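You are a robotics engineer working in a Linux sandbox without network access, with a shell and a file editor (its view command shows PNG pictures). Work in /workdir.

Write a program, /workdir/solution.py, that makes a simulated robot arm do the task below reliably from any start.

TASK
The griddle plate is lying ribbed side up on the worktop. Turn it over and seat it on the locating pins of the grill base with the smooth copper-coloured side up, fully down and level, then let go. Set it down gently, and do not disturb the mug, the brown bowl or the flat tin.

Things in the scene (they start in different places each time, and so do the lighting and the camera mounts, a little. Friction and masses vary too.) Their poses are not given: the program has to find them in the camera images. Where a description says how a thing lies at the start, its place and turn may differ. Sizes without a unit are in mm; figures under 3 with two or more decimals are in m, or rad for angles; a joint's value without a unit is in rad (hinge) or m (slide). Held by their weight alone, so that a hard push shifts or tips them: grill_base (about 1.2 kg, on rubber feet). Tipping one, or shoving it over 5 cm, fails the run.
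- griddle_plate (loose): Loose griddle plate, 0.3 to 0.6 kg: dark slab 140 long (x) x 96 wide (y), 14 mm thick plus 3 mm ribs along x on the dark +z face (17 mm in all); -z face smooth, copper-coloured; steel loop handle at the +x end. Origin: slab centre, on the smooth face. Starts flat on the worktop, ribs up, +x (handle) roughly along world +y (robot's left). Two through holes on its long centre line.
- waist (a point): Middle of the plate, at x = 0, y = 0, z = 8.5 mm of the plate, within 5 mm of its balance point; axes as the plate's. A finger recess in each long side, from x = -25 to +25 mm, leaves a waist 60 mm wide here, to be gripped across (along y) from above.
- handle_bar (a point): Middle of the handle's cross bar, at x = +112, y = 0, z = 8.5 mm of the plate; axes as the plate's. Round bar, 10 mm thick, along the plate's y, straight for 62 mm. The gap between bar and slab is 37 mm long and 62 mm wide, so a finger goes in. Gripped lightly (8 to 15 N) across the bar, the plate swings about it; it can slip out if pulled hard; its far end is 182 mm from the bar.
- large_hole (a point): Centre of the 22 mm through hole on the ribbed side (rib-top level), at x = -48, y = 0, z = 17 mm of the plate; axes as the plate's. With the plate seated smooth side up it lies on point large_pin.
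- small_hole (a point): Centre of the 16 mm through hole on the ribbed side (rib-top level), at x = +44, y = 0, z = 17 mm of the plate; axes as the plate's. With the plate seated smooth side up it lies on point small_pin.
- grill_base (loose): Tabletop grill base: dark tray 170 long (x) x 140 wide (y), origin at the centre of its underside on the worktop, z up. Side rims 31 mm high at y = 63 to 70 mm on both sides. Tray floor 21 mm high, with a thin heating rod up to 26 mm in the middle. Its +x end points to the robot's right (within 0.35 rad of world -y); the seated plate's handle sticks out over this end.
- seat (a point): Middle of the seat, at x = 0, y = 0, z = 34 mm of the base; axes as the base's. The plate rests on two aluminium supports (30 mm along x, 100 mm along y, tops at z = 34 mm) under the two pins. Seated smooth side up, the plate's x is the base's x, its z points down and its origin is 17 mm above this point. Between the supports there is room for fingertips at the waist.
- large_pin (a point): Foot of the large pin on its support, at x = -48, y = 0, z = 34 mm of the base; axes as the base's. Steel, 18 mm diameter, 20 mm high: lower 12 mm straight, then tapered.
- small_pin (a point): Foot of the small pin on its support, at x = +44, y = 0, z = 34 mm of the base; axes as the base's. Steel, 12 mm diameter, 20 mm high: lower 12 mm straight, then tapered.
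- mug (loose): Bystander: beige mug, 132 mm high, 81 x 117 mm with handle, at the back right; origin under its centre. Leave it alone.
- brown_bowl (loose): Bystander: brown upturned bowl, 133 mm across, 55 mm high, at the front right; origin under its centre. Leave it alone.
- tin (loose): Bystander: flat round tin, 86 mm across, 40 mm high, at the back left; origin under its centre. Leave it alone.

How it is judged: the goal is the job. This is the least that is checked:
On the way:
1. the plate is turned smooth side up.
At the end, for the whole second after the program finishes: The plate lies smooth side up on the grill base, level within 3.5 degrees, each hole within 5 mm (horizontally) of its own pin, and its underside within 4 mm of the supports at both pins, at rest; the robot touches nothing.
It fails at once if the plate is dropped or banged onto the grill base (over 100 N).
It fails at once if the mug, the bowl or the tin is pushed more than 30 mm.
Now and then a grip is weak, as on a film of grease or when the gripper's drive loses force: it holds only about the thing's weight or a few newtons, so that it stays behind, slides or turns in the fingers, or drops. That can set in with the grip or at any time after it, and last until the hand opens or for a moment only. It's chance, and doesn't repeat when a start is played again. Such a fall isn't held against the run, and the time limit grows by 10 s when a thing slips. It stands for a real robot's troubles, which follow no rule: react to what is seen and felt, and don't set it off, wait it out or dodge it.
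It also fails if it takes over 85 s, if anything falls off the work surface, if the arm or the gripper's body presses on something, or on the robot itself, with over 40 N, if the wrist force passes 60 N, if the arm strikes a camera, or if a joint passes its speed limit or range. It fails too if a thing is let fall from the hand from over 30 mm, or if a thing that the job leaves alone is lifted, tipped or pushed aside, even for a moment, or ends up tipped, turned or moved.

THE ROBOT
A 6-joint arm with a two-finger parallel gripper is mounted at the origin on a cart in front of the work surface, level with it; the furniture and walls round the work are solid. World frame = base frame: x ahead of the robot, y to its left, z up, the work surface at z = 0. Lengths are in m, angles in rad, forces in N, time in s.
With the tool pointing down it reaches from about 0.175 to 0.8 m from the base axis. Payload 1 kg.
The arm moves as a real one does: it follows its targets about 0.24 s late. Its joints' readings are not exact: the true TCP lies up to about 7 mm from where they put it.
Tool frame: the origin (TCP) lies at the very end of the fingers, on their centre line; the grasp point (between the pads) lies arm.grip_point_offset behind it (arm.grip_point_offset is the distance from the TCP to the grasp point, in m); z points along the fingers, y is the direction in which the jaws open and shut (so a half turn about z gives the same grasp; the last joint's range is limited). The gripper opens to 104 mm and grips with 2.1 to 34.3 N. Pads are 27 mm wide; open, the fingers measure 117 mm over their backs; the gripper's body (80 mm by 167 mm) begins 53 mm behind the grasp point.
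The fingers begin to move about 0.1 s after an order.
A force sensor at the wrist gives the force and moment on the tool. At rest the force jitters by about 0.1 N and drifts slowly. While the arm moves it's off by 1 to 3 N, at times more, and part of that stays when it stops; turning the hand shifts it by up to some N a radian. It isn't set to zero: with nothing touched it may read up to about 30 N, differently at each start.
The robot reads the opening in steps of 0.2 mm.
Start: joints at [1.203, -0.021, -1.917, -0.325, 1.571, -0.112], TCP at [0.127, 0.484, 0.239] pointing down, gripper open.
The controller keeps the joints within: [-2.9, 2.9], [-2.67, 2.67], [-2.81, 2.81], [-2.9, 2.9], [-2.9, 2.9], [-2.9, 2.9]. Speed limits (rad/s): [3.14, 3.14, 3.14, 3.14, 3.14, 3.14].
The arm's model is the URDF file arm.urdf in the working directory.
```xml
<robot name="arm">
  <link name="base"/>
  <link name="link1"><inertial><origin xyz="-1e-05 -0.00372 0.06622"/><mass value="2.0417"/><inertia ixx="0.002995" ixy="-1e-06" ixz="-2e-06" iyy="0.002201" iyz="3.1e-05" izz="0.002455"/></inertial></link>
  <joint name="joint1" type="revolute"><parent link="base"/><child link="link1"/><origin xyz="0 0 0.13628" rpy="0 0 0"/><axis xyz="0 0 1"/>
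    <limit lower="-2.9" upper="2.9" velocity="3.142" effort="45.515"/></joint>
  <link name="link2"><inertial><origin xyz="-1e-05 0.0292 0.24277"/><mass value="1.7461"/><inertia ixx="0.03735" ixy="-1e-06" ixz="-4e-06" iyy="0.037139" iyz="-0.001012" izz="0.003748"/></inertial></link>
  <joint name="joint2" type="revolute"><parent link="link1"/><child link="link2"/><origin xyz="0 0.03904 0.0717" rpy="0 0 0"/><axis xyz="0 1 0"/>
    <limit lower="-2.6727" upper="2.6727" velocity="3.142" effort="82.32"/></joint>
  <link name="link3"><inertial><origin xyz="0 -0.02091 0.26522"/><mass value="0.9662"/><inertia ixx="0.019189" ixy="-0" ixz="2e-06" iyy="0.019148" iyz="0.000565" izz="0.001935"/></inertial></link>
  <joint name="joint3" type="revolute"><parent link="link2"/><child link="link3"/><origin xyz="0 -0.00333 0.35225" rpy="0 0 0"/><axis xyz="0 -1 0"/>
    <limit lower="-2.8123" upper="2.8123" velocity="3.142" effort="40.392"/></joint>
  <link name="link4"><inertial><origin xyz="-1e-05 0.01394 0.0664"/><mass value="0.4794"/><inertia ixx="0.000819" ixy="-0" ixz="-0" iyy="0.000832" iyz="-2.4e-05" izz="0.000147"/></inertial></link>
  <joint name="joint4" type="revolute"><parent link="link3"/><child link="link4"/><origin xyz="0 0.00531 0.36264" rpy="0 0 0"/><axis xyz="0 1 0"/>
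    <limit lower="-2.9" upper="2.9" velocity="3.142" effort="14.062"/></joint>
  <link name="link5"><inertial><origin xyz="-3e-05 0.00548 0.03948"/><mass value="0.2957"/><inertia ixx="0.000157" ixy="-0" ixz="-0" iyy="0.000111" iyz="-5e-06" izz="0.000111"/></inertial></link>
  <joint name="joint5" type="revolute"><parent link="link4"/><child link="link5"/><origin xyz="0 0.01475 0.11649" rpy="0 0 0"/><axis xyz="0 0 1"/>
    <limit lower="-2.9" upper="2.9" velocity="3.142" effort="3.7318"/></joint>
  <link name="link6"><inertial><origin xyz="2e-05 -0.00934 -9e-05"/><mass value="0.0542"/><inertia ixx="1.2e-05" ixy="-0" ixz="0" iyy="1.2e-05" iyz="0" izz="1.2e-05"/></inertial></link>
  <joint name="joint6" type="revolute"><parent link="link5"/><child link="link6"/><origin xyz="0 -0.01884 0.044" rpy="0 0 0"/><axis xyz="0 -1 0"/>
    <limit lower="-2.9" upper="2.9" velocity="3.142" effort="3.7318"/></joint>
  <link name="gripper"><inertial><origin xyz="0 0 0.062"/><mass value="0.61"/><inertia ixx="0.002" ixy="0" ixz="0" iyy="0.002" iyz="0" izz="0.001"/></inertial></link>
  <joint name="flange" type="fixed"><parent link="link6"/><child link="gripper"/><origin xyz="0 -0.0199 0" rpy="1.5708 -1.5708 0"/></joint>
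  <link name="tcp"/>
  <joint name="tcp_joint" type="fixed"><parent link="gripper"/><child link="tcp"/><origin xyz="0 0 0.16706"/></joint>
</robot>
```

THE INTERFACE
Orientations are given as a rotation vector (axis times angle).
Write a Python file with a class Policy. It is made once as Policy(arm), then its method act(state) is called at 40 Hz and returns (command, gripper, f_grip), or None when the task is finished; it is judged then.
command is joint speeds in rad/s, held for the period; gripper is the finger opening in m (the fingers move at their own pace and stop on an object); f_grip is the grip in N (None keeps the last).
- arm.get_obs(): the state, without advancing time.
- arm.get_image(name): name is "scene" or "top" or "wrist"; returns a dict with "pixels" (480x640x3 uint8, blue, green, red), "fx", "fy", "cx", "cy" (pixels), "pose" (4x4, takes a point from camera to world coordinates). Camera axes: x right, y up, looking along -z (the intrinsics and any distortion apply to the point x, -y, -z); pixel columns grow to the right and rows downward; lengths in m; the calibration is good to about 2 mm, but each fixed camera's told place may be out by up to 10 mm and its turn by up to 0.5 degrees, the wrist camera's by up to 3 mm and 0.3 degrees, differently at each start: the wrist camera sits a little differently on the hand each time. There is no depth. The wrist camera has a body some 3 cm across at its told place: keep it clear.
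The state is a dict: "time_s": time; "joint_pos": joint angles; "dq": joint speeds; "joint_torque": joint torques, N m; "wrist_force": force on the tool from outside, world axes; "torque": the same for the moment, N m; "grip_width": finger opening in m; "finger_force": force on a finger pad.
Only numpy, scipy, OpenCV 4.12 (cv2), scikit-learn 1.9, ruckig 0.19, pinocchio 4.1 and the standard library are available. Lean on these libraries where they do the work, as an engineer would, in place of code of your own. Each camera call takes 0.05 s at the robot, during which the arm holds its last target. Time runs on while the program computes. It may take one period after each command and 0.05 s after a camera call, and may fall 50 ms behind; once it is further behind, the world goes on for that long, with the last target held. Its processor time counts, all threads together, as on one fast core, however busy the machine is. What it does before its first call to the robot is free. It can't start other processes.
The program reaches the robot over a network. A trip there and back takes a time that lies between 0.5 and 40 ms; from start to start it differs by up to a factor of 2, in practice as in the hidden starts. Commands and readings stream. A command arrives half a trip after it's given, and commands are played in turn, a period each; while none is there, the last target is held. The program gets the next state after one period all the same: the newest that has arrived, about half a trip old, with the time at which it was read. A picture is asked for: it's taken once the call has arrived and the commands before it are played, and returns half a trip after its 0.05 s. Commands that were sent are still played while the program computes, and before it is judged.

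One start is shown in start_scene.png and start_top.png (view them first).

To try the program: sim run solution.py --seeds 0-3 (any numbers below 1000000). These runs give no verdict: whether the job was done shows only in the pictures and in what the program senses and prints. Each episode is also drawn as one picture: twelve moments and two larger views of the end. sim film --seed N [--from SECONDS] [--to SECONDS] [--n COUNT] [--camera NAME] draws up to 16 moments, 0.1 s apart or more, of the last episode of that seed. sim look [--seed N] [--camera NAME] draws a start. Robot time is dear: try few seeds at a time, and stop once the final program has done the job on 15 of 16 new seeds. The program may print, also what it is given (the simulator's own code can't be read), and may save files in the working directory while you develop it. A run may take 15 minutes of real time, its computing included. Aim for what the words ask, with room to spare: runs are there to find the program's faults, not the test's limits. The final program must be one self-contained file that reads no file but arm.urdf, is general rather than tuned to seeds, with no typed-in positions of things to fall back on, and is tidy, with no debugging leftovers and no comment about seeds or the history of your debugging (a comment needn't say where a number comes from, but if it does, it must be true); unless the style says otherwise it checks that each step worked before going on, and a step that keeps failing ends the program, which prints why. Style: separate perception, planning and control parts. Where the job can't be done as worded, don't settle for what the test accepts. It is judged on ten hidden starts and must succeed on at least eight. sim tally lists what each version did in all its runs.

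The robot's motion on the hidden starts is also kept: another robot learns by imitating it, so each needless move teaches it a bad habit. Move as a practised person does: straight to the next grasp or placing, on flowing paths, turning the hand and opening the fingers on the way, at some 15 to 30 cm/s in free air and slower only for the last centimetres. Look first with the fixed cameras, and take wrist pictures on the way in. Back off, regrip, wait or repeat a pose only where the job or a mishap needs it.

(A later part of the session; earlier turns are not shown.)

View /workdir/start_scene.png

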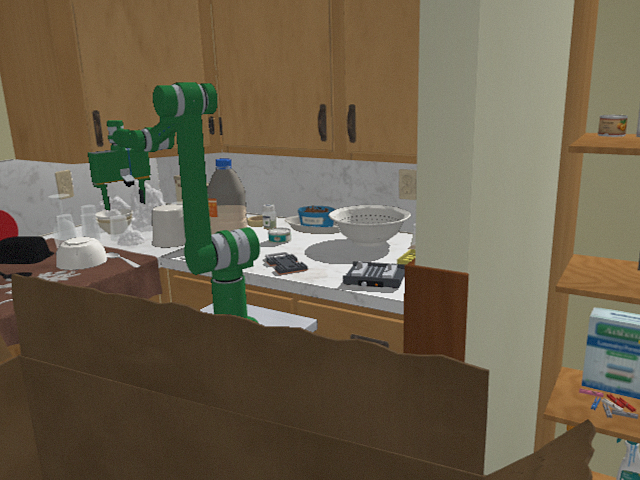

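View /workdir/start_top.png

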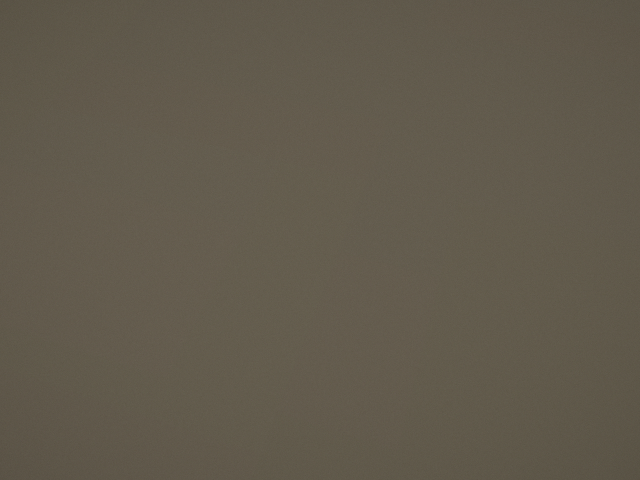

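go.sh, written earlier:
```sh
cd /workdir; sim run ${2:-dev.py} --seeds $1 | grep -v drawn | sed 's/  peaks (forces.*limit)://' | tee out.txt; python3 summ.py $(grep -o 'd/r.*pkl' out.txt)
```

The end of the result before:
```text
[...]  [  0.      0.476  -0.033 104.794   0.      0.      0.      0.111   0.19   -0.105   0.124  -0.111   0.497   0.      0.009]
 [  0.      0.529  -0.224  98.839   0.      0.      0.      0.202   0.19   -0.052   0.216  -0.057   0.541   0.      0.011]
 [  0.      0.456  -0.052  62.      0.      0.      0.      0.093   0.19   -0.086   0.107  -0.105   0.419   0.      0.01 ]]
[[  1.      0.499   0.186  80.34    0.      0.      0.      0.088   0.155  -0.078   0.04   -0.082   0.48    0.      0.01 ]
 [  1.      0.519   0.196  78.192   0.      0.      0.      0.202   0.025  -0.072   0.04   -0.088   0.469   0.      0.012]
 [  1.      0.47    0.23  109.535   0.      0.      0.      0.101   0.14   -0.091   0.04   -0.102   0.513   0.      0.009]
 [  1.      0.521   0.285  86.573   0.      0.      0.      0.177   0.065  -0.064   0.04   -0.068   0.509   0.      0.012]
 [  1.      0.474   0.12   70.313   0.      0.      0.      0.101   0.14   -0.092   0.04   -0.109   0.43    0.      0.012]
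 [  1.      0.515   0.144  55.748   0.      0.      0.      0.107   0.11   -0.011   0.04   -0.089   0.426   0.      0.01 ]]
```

```bash
cd /workdir && sh go.sh 106,236; python3 show.py $(grep -o 'd/r.*pkl' out.txt | head -1) 2.4 13 4
```

View /workdir/t.png

```text
seed 106: ran (24.92 s, 0.08 s of it while the program computed)
 {'wrist_N': 13.0, 'joint_speed': 0.45}
  printed:
    The plate is seated.
    d/r33_122.pkl end 23.6
seed 236: ran (25.27 s, 0.06 s of it while the program computed)
 {'wrist_N': 10.56, 'joint_speed': 0.45}
  printed:
    The plate is seated.
    d/r32_199.pkl end 23.9
2 run
d/r33_122.pkl close z5 xy6 | turn_ z10 xy6 | lower z1 xy1 | relea z16 xy11 | wmin 9.5 ffmin 12.0 final err [-1.1  0.0 -0.1] yaw 0.2 tilt 0.9; base moved [-0.1  0.2] m 0.96
d/r32_199.pkl close z4 xy2 | turn_ z11 xy6 | lower z2 xy1 | relea z11 xy9 | wmin 9.5 ffmin 12.0 final err [-0.4  0.1  0.6] yaw 0.0 tilt 0.6; base moved [ 3.5 -1.0] m 0.98
d/r33_122.pkl
  0  0.00 scene               ribs     577.5   -97.4  -0.9 yaw   56.44 tilt  0.08  0.06 m 0.66 s 1.00 moved [ 3.5  6.6 -0.9]
  0  0.00 scene               base     478.2   167.8  -0.4 yaw -104.77 tilt  0.03 -0.05 m 0.69 s 0.98 moved [ 0.2  3.8 -0.4]
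  2  1.98 wrist  find_things  base     458.3   153.8  -3.8 yaw -103.59 tilt -0.01  0.00 m 1.00 s 0.87 moved [ 0.1 -2.0 -3.8]
  3  3.16 wrist  approach_bar ribs     558.1  -107.3  -4.2 yaw   54.53 tilt  0.02 -0.05 m 0.92 s 1.00 moved [ 0.6 -1.9 -4.2]
  4  4.66 wrist  take_waist   ribs     558.5  -106.8  -3.6 yaw   54.53 tilt -0.00 -0.13 m 0.83 s 1.00 moved [ 0.4  4.5 -3.6]
  5  9.23 wrist  approach_bar ribs     540.2  -107.7  -3.8 yaw   65.55 tilt  0.04 -0.11 m 0.91 s 1.00 moved [-2.3 -0.9 -3.8]
  6 17.06 wrist  take_waist   copper   550.2   -78.4  -3.8 yaw -112.87 tilt  0.12 -0.08 m 0.92 s 0.96 moved [ 0.3 -0.7 -3.8]
  7 20.32 wrist  seat         copper   479.7   103.8  75.5 yaw -105.89 tilt  0.39 -0.35 m 1.00 s 0.30 moved [ 1.1 -0.4  0.7]
  7 20.32 wrist  seat         base     458.1   154.0  -2.4 yaw -103.83 tilt  0.01  0.00 m 0.97 s 0.26 moved [-0.2  0.2  1.5]
  8 20.87 wrist  seat         copper   460.3   152.3  67.6 yaw -103.85 tilt -0.35  0.15 m 1.00 s 0.30 moved [ 0.2 -0.1  0.3]
  8 20.87 wrist  seat         base     458.2   154.0  -2.2 yaw -103.76 tilt  0.03  0.02 m 0.96 s 0.53 moved [ 0.1 -0.0  0.2]
  9 23.57 wrist  seat         copper   458.5   155.0  31.7 yaw -103.61 tilt  0.73 -0.61 m 0.98 s 0.86 moved [ 0.3  1.0 -0.1]
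approach_b 2.41 [460.6 168.2 214.3] [ -7.0 -17.2 -10.2] v   0 dr [0.5 1.6 1.9] F [0.0 0.0 0.0] w 103.7 0.0
approach_b 2.51 [475.0 146.6 207.7] [-10.4 -15.1 -10.5] v 270 dr [0.7 1.6 2.0] F [-0.3  1.5  1.7] w 103.7 0.0
approach_b 2.61 [489.7 124.5 200.8] [-13.9 -12.9 -10.8] v 275 dr [0.9 1.7 2.1] F [ 0.1  1.1 -0.2] w 103.7 0.0
approach_b 2.71 [504.4 102.1 193.9] [-17.4 -10.7 -11.1] v 278 dr [1.0 1.7 2.2] F [ 1.4 -0.9  0.9] w 103.7 0.0
approach_b 2.81 [519.2  79.5 186.9] [-20.9  -8.5 -11.4] v 279 dr [1.1 1.8 2.3] F [ 0.2 -1.1  0.5] w 103.7 0.0
approach_b 2.91 [533.9  57.0 180.0] [-24.4  -6.3 -11.7] v 276 dr [1.2 1.7 2.4] F [1.1 1.1 1.8] w 103.7 0.0
approach_b 3.01 [547.5  35.1 173.4] [-27.7  -4.2 -11.9] v 262 dr [1.2 0.8 2.5] F [ 0.6 -0.2  0.8] w 103.7 0.0
approach_b 3.11 [558.6  15.8 167.9] [-30.5  -2.7 -12.2] v 205 dr [ 1.1 -1.8  2.5] F [ 0.3 -1.4  1.3] w 103.7 0.0
take_waist 3.26 [570.8   1.3 159.7] [-32.7  -1.2 -11.7] v 127 dr [ 0.5 -2.0  2.5] F [ 0.9 -0.8  0.4] w 103.7 0.0
take_waist 3.36 [577.3  -2.3 154.0] [-33.3  -0.7 -11.0] v  94 dr [ 0.2 -1.6  2.4] F [ 0.5 -0.5  0.8] w 103.7 0.0
take_waist 3.46 [585.4  -3.5 146.6] [-33.6  -0.5  -9.8] v 117 dr [ 0.8 -0.9  2.3] F [0.6 0.1 0.2] w 103.7 0.0
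take_waist 3.56 [594.1  -3.9 137.0] [-34.3  -0.4  -8.2] v 132 dr [0.9 0.4 1.9] F [ 0.5 -0.4  1.6] w 97.6 0.0
take_waist 3.66 [602.2  -5.0 126.3] [-36.4  -0.4  -6.4] v 136 dr [0.9 2.4 1.8] F [-0.3 -0.5  0.5] w 85.8 0.0
take_waist 3.76 [609.3 -10.7 116.1] [-41.2  -0.6  -4.4] v 135 dr [1.8 2.2 2.5] F [-0.8  2.3  1.3] w 84.2 0.0
take_waist 3.86 [613.3 -18.7 106.6] [-48.0  -0.7  -2.6] v 131 dr [2.4 2.0 3.1] F [ 2.4 -1.6 -0.0] w 84.0 0.0
take_waist 3.96 [613.2 -28.2  98.6] [-56.0  -0.7  -1.3] v 122 dr [2.3 1.5 2.8] F [-0.2 -1.0  0.3] w 84.0 0.0
take_waist 4.06 [610.0 -39.0  93.4] [-64.7  -0.6  -0.5] v 127 dr [2.4 0.5 2.3] F [-1.2 -0.4 -0.4] w 84.0 0.0
take_waist 4.16 [603.7 -50.4  89.2] [-73.7  -0.4  -0.2] v 137 dr [ 1.9 -0.9  0.8] F [-1.7 -1.9 -1.0] w 84.0 0.0
take_waist 4.26 [596.7 -61.3  87.8] [-82.8  -0.4   0.0] v 118 dr [ 2.0 -1.5  0.8] F [-0.1 -1.4  0.6] w 84.0 0.0
take_waist 4.36 [589.2 -71.7  87.1] [-92.0  -0.4   0.2] v 128 dr [ 2.0 -1.6  0.8] F [-1.7 -2.5  2.7] w 84.0 0.0
take_waist 4.46 [581.4 -82.0  86.7] [-101.1   -0.3    0.2] v 130 dr [ 2.0 -1.8  0.9] F [-0.4 -1.0  0.4] w 84.0 0.0
take_waist 4.56 [573.9 -91.6  86.3] [-109.6   -0.3    0.3] v 117 dr [ 2.0 -1.9  0.9] F [-0.3 -0.5 -1.0] w 84.0 0.0
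find_again 4.66 [567.9 -99.3  86.0] [-116.4   -0.2    0.3] v  90 dr [ 1.9 -1.9  0.9] F [-1.6 -1.7  0.4] w 84.0 0.0
take_waist 4.81 [ 562.6 -105.8   85.8] [-122.3   -0.2    0.3] v  40 dr [ 1.8 -1.9  0.9] F [-2.4 -1.8  0.7] w 84.0 0.0
take_waist 4.91 [ 561.0 -107.5   85.8] [-124.0   -0.1    0.3] v  17 dr [ 1.6 -1.7  1.0] F [-1.7 -0.8  1.5] w 84.0 0.0
take_waist 5.01 [ 560.4 -107.8   85.8] [-124.8   -0.0    0.3] v   5 dr [ 1.6 -1.3  1.2] F [-1.3 -1.1  1.6] w 84.0 0.0
take_waist 5.11 [ 560.5 -107.9   85.2] [-125.2    0.1    0.5] v   9 dr [ 1.9 -1.2  2.7] F [-1.3 -1.1  1.2] w 84.0 0.0
take_waist 5.21 [ 560.5 -107.9   79.8] [-125.3    0.2    0.5] v  69 dr [ 2.0 -1.0  3.2] F [-1.2 -0.9  0.8] w 84.0 0.0
take_waist 5.31 [ 560.3 -107.6   69.6] [-125.4    0.2    0.4] v 111 dr [ 1.8 -0.7  2.6] F [-2.0 -0.7  1.9] w 84.0 0.0
take_waist 5.41 [ 560.1 -107.4   56.8] [-125.4    0.1    0.4] v 131 dr [ 1.6 -0.5  2.2] F [-2.9 -0.8  1.3] w 84.0 0.0
take_waist 5.51 [ 560.1 -107.4   43.0] [-125.4    0.1    0.3] v 140 dr [ 1.7 -0.5  2.1] F [-3.4 -0.1  0.8] w 84.0 0.0
take_waist 5.61 [ 560.0 -107.3   29.0] [-125.4    0.1    0.3] v 138 dr [ 1.6 -0.5  2.0] F [-2.2  0.2  0.9] w 84.0 0.0
take_waist 5.71 [ 559.8 -107.3   16.6] [-125.4    0.1    0.3] v 117 dr [ 1.3 -0.5  1.9] F [-1.4 -1.1  0.8] w 84.0 0.0
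take_waist 5.81 [ 559.7 -107.3    7.8] [-125.4    0.1    0.3] v  79 dr [ 1.2 -0.5  1.8] F [-1.7 -0.9  1.2] w 84.0 0.0
take_waist 5.91 [ 559.7 -107.4    2.8] [-125.5    0.1    0.3] v  42 dr [ 1.2 -0.6  1.8] F [-1.6 -1.1  0.8] w 84.0 0.0
close_on   6.01 [ 559.8 -107.6    0.3] [-125.5    0.1    0.3] v  20 dr [ 1.3 -0.8  1.9] F [-2.0 -1.0  1.1] w 84.0 0.0
close_on   6.11 [ 559.8 -107.6   -0.8] [-125.5    0.2    0.3] v   9 dr [ 1.3 -0.8  1.9] F [-1.6 -1.2  0.9] w 77.9 0.0
close_on   6.21 [ 559.6 -106.9   -1.5] [-125.3    0.3    0.2] v  17 dr [ 1.1 -0.1  1.7] F [-4.9 -0.7  5.4] w 59.7 30.0
pull_forwa 6.31 [ 559.6 -106.9   -1.5] [-125.3    0.3    0.2] v   0 dr [ 1.1 -0.1  1.9] F [-6.4 -0.1  7.0] w 59.7 30.1
pull_forwa 6.41 [ 559.6 -106.9   -1.5] [-125.3    0.3    0.2] v   0 dr [ 1.1 -0.1  2.0] F [-6.6  0.0  7.1] w 59.7 30.1
pull_forwa 6.51 [ 559.6 -106.9   -1.5] [-125.3    0.3    0.3] v   0 dr [ 1.2 -0.1  2.0] F [-6.0 -0.2  7.1] w 59.7 30.1
pull_forwa 6.61 [ 559.4 -106.8   -1.4] [-125.1    0.3    0.3] v   4 dr [ 1.8 -0.0  1.2] F [ 0.8 -0.8 -0.1] w 59.7 30.0
pull_forwa 6.71 [ 556.2 -106.2   -1.3] [-123.9    0.1    0.1] v  40 dr [ 0.4  0.6 -0.7] F [-1.1 -1.8 -2.3] w 59.7 30.0
pull_forwa 6.81 [ 551.4 -106.3   -0.5] [-122.0   -0.1   -0.1] v  50 dr [-1.2  0.5 -2.2] F [-1.0 -0.6 -2.7] w 59.7 30.0
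pull_forwa 6.91 [ 547.1 -106.2   -0.3] [-119.8   -0.2   -0.2] v  41 dr [-1.5  0.6 -2.5] F [-2.7 -0.9 -2.9] w 59.7 30.0
pull_forwa 7.01 [ 544.0 -106.1   -0.9] [-117.7    0.0   -0.1] v  26 dr [-0.7  0.7 -1.7] F [-0.5 -1.4 -2.7] w 59.7 30.0
pull_forwa 7.11 [ 542.3 -107.3   -1.3] [-116.1    0.2    0.1] v  20 dr [ 0.5 -0.5 -0.3] F [-0.0 -1.5 -1.1] w 59.7 30.0
pull_forwa 7.21 [ 541.5 -107.4   -1.3] [-115.1    0.2    0.3] v   7 dr [ 1.4 -0.7  1.0] F [ 0.2 -1.0 -0.5] w 59.7 30.0
release    7.31 [ 541.1 -107.1   -1.2] [-114.5    0.2    0.4] v   4 dr [ 1.9 -0.3  1.8] F [ 0.4 -1.0  0.2] w 59.7 30.0
release    7.41 [ 540.4 -107.6   -1.4] [-113.9   -0.1    0.4] v  19 dr [ 1.6 -0.9  2.0] F [-1.1 -0.5  2.0] w 61.7 0.0
pull_forwa 7.51 [ 539.5 -107.5   -2.0] [-113.9   -0.2    0.3] v  13 dr [ 0.8 -0.7  1.5] F [-0.9 -1.2  0.8] w 79.7 0.0
pull_forwa 7.61 [ 539.6 -107.0   -2.0] [-113.9   -0.1    0.3] v   3 dr [ 1.0 -0.3  1.5] F [-1.8 -0.7  1.3] w 83.5 0.0
pull_forwa 7.71 [ 539.6 -107.1   -1.1] [-113.9   -0.1    0.3] v  15 dr [ 1.1 -0.4  1.6] F [-1.4 -0.6  1.1] w 84.0 0.0
approach_b 7.81 [ 539.2 -107.4    3.7] [-113.9   -0.0    0.2] v  64 dr [ 0.7 -0.6  1.4] F [-0.6 -1.4  0.5] w 84.0 0.0
approach_b 7.91 [ 538.6 -108.0   15.7] [-114.0   -0.0    0.2] v 138 dr [ 0.1 -1.2  0.8] F [-3.4 -0.7  2.0] w 84.0 0.0
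approach_b 8.01 [ 538.3 -109.0   34.0] [-114.0   -0.0    0.1] v 199 dr [-0.2 -2.4  0.1] F [-1.8  0.1  1.6] w 84.0 0.0
approach_b 8.11 [ 539.3 -108.8   55.1] [-113.1   -0.1    0.0] v 208 dr [ 0.4 -3.3  0.2] F [-0.5 -1.1 -0.9] w 84.0 0.0
approach_b 8.21 [ 540.8 -105.7   72.8] [-110.2   -0.1   -0.3] v 170 dr [ 0.6 -3.6  0.4] F [-1.2 -1.3  0.9] w 84.0 0.0
approach_b 8.31 [542.8 -99.7  85.6] [-104.9   -0.1   -1.1] v 136 dr [ 0.4 -3.7  0.4] F [-0.3 -1.3  1.7] w 84.0 0.0
approach_b 8.41 [545.6 -91.6  95.3] [-97.8  -0.3  -2.1] v 129 dr [ 0.2 -3.7  0.3] F [ 0.2 -1.4  0.4] w 84.0 0.0
approach_b 8.51 [548.9 -82.3 103.7] [-89.7  -0.4  -3.2] v 129 dr [ 0.1 -3.7  0.2] F [-1.1 -2.0 -1.1] w 84.0 0.0
approach_b 8.61 [552.5 -72.5 111.3] [-81.1  -0.4  -4.4] v 131 dr [ 0.1 -3.7  0.2] F [-2.2 -2.6 -0.8] w 84.0 0.0
approach_b 8.71 [556.4 -61.7 118.7] [-72.2  -0.3  -5.6] v 135 dr [ 0.2 -3.1  0.1] F [0.6 0.8 0.4] w 84.0 0.0
approach_b 8.81 [560.1 -51.5 126.0] [-63.3  -0.4  -6.9] v 131 dr [ 0.2 -3.1  0.1] F [-0.1 -0.0  0.3] w 84.0 0.0
approach_b 8.91 [563.9 -41.2 133.2] [-54.2  -0.4  -8.1] v 131 dr [ 0.2 -3.1  0.1] F [-1.4 -0.3 -0.7] w 84.0 0.0
approach_b 9.01 [567.6 -31.0 140.3] [-45.4  -0.5  -9.3] v 129 dr [ 0.2 -2.9  0.1] F [-1.2  1.1  0.8] w 84.0 0.0
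approach_b 9.11 [570.9 -20.5 146.6] [-37.3  -0.5 -10.4] v 127 dr [ 0.3 -1.5  0.2] F [-0.0 -0.4  2.0] w 84.0 0.0
approach_b 9.21 [573.4 -12.5 150.6] [-31.1  -0.3 -11.1] v  66 dr [ 0.2 -0.1  0.3] F [0.9 0.9 2.1] w 84.0 0.0
take_bar   9.36 [577.4  -7.3 152.0] [-26.4  -0.6 -10.8] v  33 dr [ 1.5 -0.2  4.2] F [-0.1  0.1  0.9] w 84.0 0.0
take_bar   9.46 [579.0  -5.3 146.9] [-25.1  -0.6  -9.8] v  71 dr [1.8 0.4 4.6] F [0.2 0.9 1.4] w 81.9 0.0
take_bar   9.56 [581.0  -4.6 136.6] [-24.6  -0.6  -8.1] v 117 dr [2.0 0.7 4.2] F [-0.5  0.5  2.6] w 59.7 0.0
take_bar   9.66 [583.6  -4.8 122.0] [-24.6  -0.6  -5.9] v 158 dr [2.2 0.6 4.0] F [ 0.1 -0.1 -0.6] w 34.5 0.0
take_bar   9.76 [585.9  -5.2 104.0] [-24.6  -0.5  -3.8] v 189 dr [2.4 0.4 3.8] F [ 1.2  2.5 -0.6] w 28.8 0.0
take_bar   9.86 [587.3  -6.5  84.4] [-24.7  -0.5  -2.0] v 197 dr [ 2.4 -0.9  3.6] F [0.4 0.2 0.4] w 28.1 0.0
take_bar   9.96 [588.1  -8.8  65.6] [-24.8  -0.5  -1.1] v 186 dr [ 2.3 -3.1  3.7] F [ 0.3 -0.5  0.6] w 27.9 0.0
take_bar   10.06 [588.5  -8.1  48.2] [-24.8  -0.5  -0.4] v 170 dr [ 2.4 -2.4  3.7] F [ 0.6 -0.3  0.2] w 27.9 0.0
take_bar   10.16 [588.6  -8.1  32.6] [-24.8  -0.5  -0.1] v 151 dr [ 2.2 -2.4  3.7] F [0.5 1.3 0.7] w 27.9 0.0
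take_bar   10.26 [588.4  -8.1  20.1] [-24.8  -0.5  -0.0] v 115 dr [ 2.0 -2.3  3.6] F [0.2 1.0 1.8] w 27.9 0.0
take_bar   10.36 [588.3  -8.0  11.5] [-24.7  -0.5   0.0] v  76 dr [ 1.8 -2.3  3.2] F [ 0.2 -0.4  1.1] w 27.9 0.0
take_bar   10.46 [588.2  -7.9   6.3] [-24.7  -0.5   0.0] v  46 dr [ 1.7 -2.2  2.8] F [-0.3  0.1  1.6] w 27.9 0.0
take_bar   10.56 [588.2  -7.8   3.1] [-24.6  -0.5  -0.0] v  29 dr [ 1.6 -2.0  2.4] F [ 0.0 -0.3  0.9] w 27.9 0.0
take_bar   10.66 [588.1  -7.2   0.9] [-24.5  -0.4  -0.0] v  21 dr [ 1.6 -1.4  2.2] F [0.0 0.0 1.2] w 27.9 0.0
take_bar   10.76 [588.0  -6.7  -0.8] [-24.5  -0.4   0.0] v  17 dr [ 1.5 -1.0  2.0] F [ 0.3 -0.2  1.2] w 27.9 0.0
take_bar   10.86 [588.0  -6.5  -2.3] [-24.5  -0.4   0.0] v  14 dr [ 1.5 -0.7  1.9] F [ 0.1 -0.5  1.3] w 27.9 0.0
take_bar   10.96 [587.9  -6.3  -3.7] [-24.5  -0.4   0.0] v  13 dr [ 1.4 -0.6  1.8] F [-0.2 -0.4  1.0] w 27.9 0.0
close_on   11.06 [588.3  -6.3  -3.9] [-24.2  -0.5   0.0] v   4 dr [ 1.7 -0.6  2.8] F [-6.9 -0.5 10.0] w 27.9 4.5
close_on   11.16 [588.7  -6.5  -3.8] [-24.2  -0.6   0.1] v   6 dr [ 2.1 -0.8  3.0] F [-0.6 -0.4  4.6] w 16.3 1.7
close_on   11.26 [588.6  -6.9  -3.8] [-24.3  -0.6  -0.0] v   0 dr [ 2.0 -1.1  2.0] F [ 0.5 -1.3  5.3] w 9.5 14.4
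turn_over  11.36 [588.4  -6.8  -3.8] [-24.3  -0.5  -0.0] v   2 dr [ 1.9 -1.1  1.4] F [ 2.5 -2.1  3.0] w 9.5 13.6
turn_over  11.46 [588.0  -6.6  -3.8] [-24.3  -0.4  -0.0] v   5 dr [ 1.5 -0.8  1.0] F [ 2.1 -1.5  1.8] w 9.5 13.1
turn_over  11.56 [587.2  -6.1  -3.7] [-24.3  -0.2   0.1] v  13 dr [ 0.6 -0.3  0.2] F [ 0.8 -1.5 -0.0] w 9.5 12.3
turn_over  11.66 [586.0  -5.4  -2.2] [-24.3   0.0   0.8] v  27 dr [-0.6  0.2 -0.9] F [ 0.5 -0.7 -1.0] w 9.8 12.1
turn_over  11.76 [586.6  -4.7   4.1] [-24.4  -0.0   2.6] v  76 dr [-0.5 -0.0 -0.6] F [ 0.4 -2.0 -1.7] w 9.5 12.0
turn_over  11.86 [587.8  -2.0  13.8] [-24.5   0.0   5.3] v 111 dr [-0.6 -0.3 -1.0] F [-1.9 -2.3 -1.4] w 9.5 12.0
turn_over  11.96 [590.3   3.6  26.6] [-24.6   0.1   8.9] v 153 dr [-0.7 -0.4 -1.6] F [-0.8 -1.7 -0.8] w 9.5 12.0
turn_over  12.06 [594.5  12.3  41.5] [-24.8   0.1  13.0] v 184 dr [-0.5 -0.4 -1.8] F [-1.8 -2.4 -3.1] w 9.5 12.0
turn_over  12.16 [599.3  23.2  56.8] [-24.8   0.1  16.9] v 196 dr [-0.7 -0.5 -2.3] F [-0.1 -1.7 -1.5] w 9.5 12.0
turn_over  12.26 [603.5  35.1  70.9] [-24.6   0.2  20.7] v 187 dr [-1.9 -0.8 -3.8] F [-0.9 -2.8 -1.6] w 9.5 12.0
turn_over  12.36 [609.1  47.4  85.4] [-24.7   0.2  24.4] v 202 dr [-2.2 -1.2 -4.3] F [-0.4 -1.8 -3.2] w 9.5 12.0
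turn_over  12.46 [614.8  59.7  99.5] [-24.7   0.2  28.2] v 192 dr [-2.0 -1.3 -4.4] F [-1.0 -1.9 -1.8] w 9.5 12.0
turn_over  12.56 [619.7  70.6 112.5] [-24.7   0.2  31.8] v 171 dr [-2.1 -1.2 -4.6] F [-1.2 -1.0 -1.6] w 9.5 12.0
turn_over  12.66 [623.2  79.4 124.3] [-24.6   0.3  35.0] v 146 dr [-2.3 -0.5 -4.7] F [-0.7 -2.1 -1.1] w 9.5 12.0
turn_over  12.76 [625.3  84.0 135.4] [-24.5   0.3  37.7] v 117 dr [-2.0  0.1 -4.3] F [-0.3 -0.3 -1.1] w 9.5 12.0
turn_over  12.86 [625.3  83.6 145.8] [-24.4   0.1  39.6] v 100 dr [-1.4  1.0 -3.0] F [-0.6  0.3 -1.1] w 9.5 12.0
turn_over  12.96 [622.2  77.4 154.1] [-24.2   0.1  39.9] v 118 dr [-1.0  2.3 -2.2] F [-0.9  0.4 -2.2] w 9.5 12.0
```

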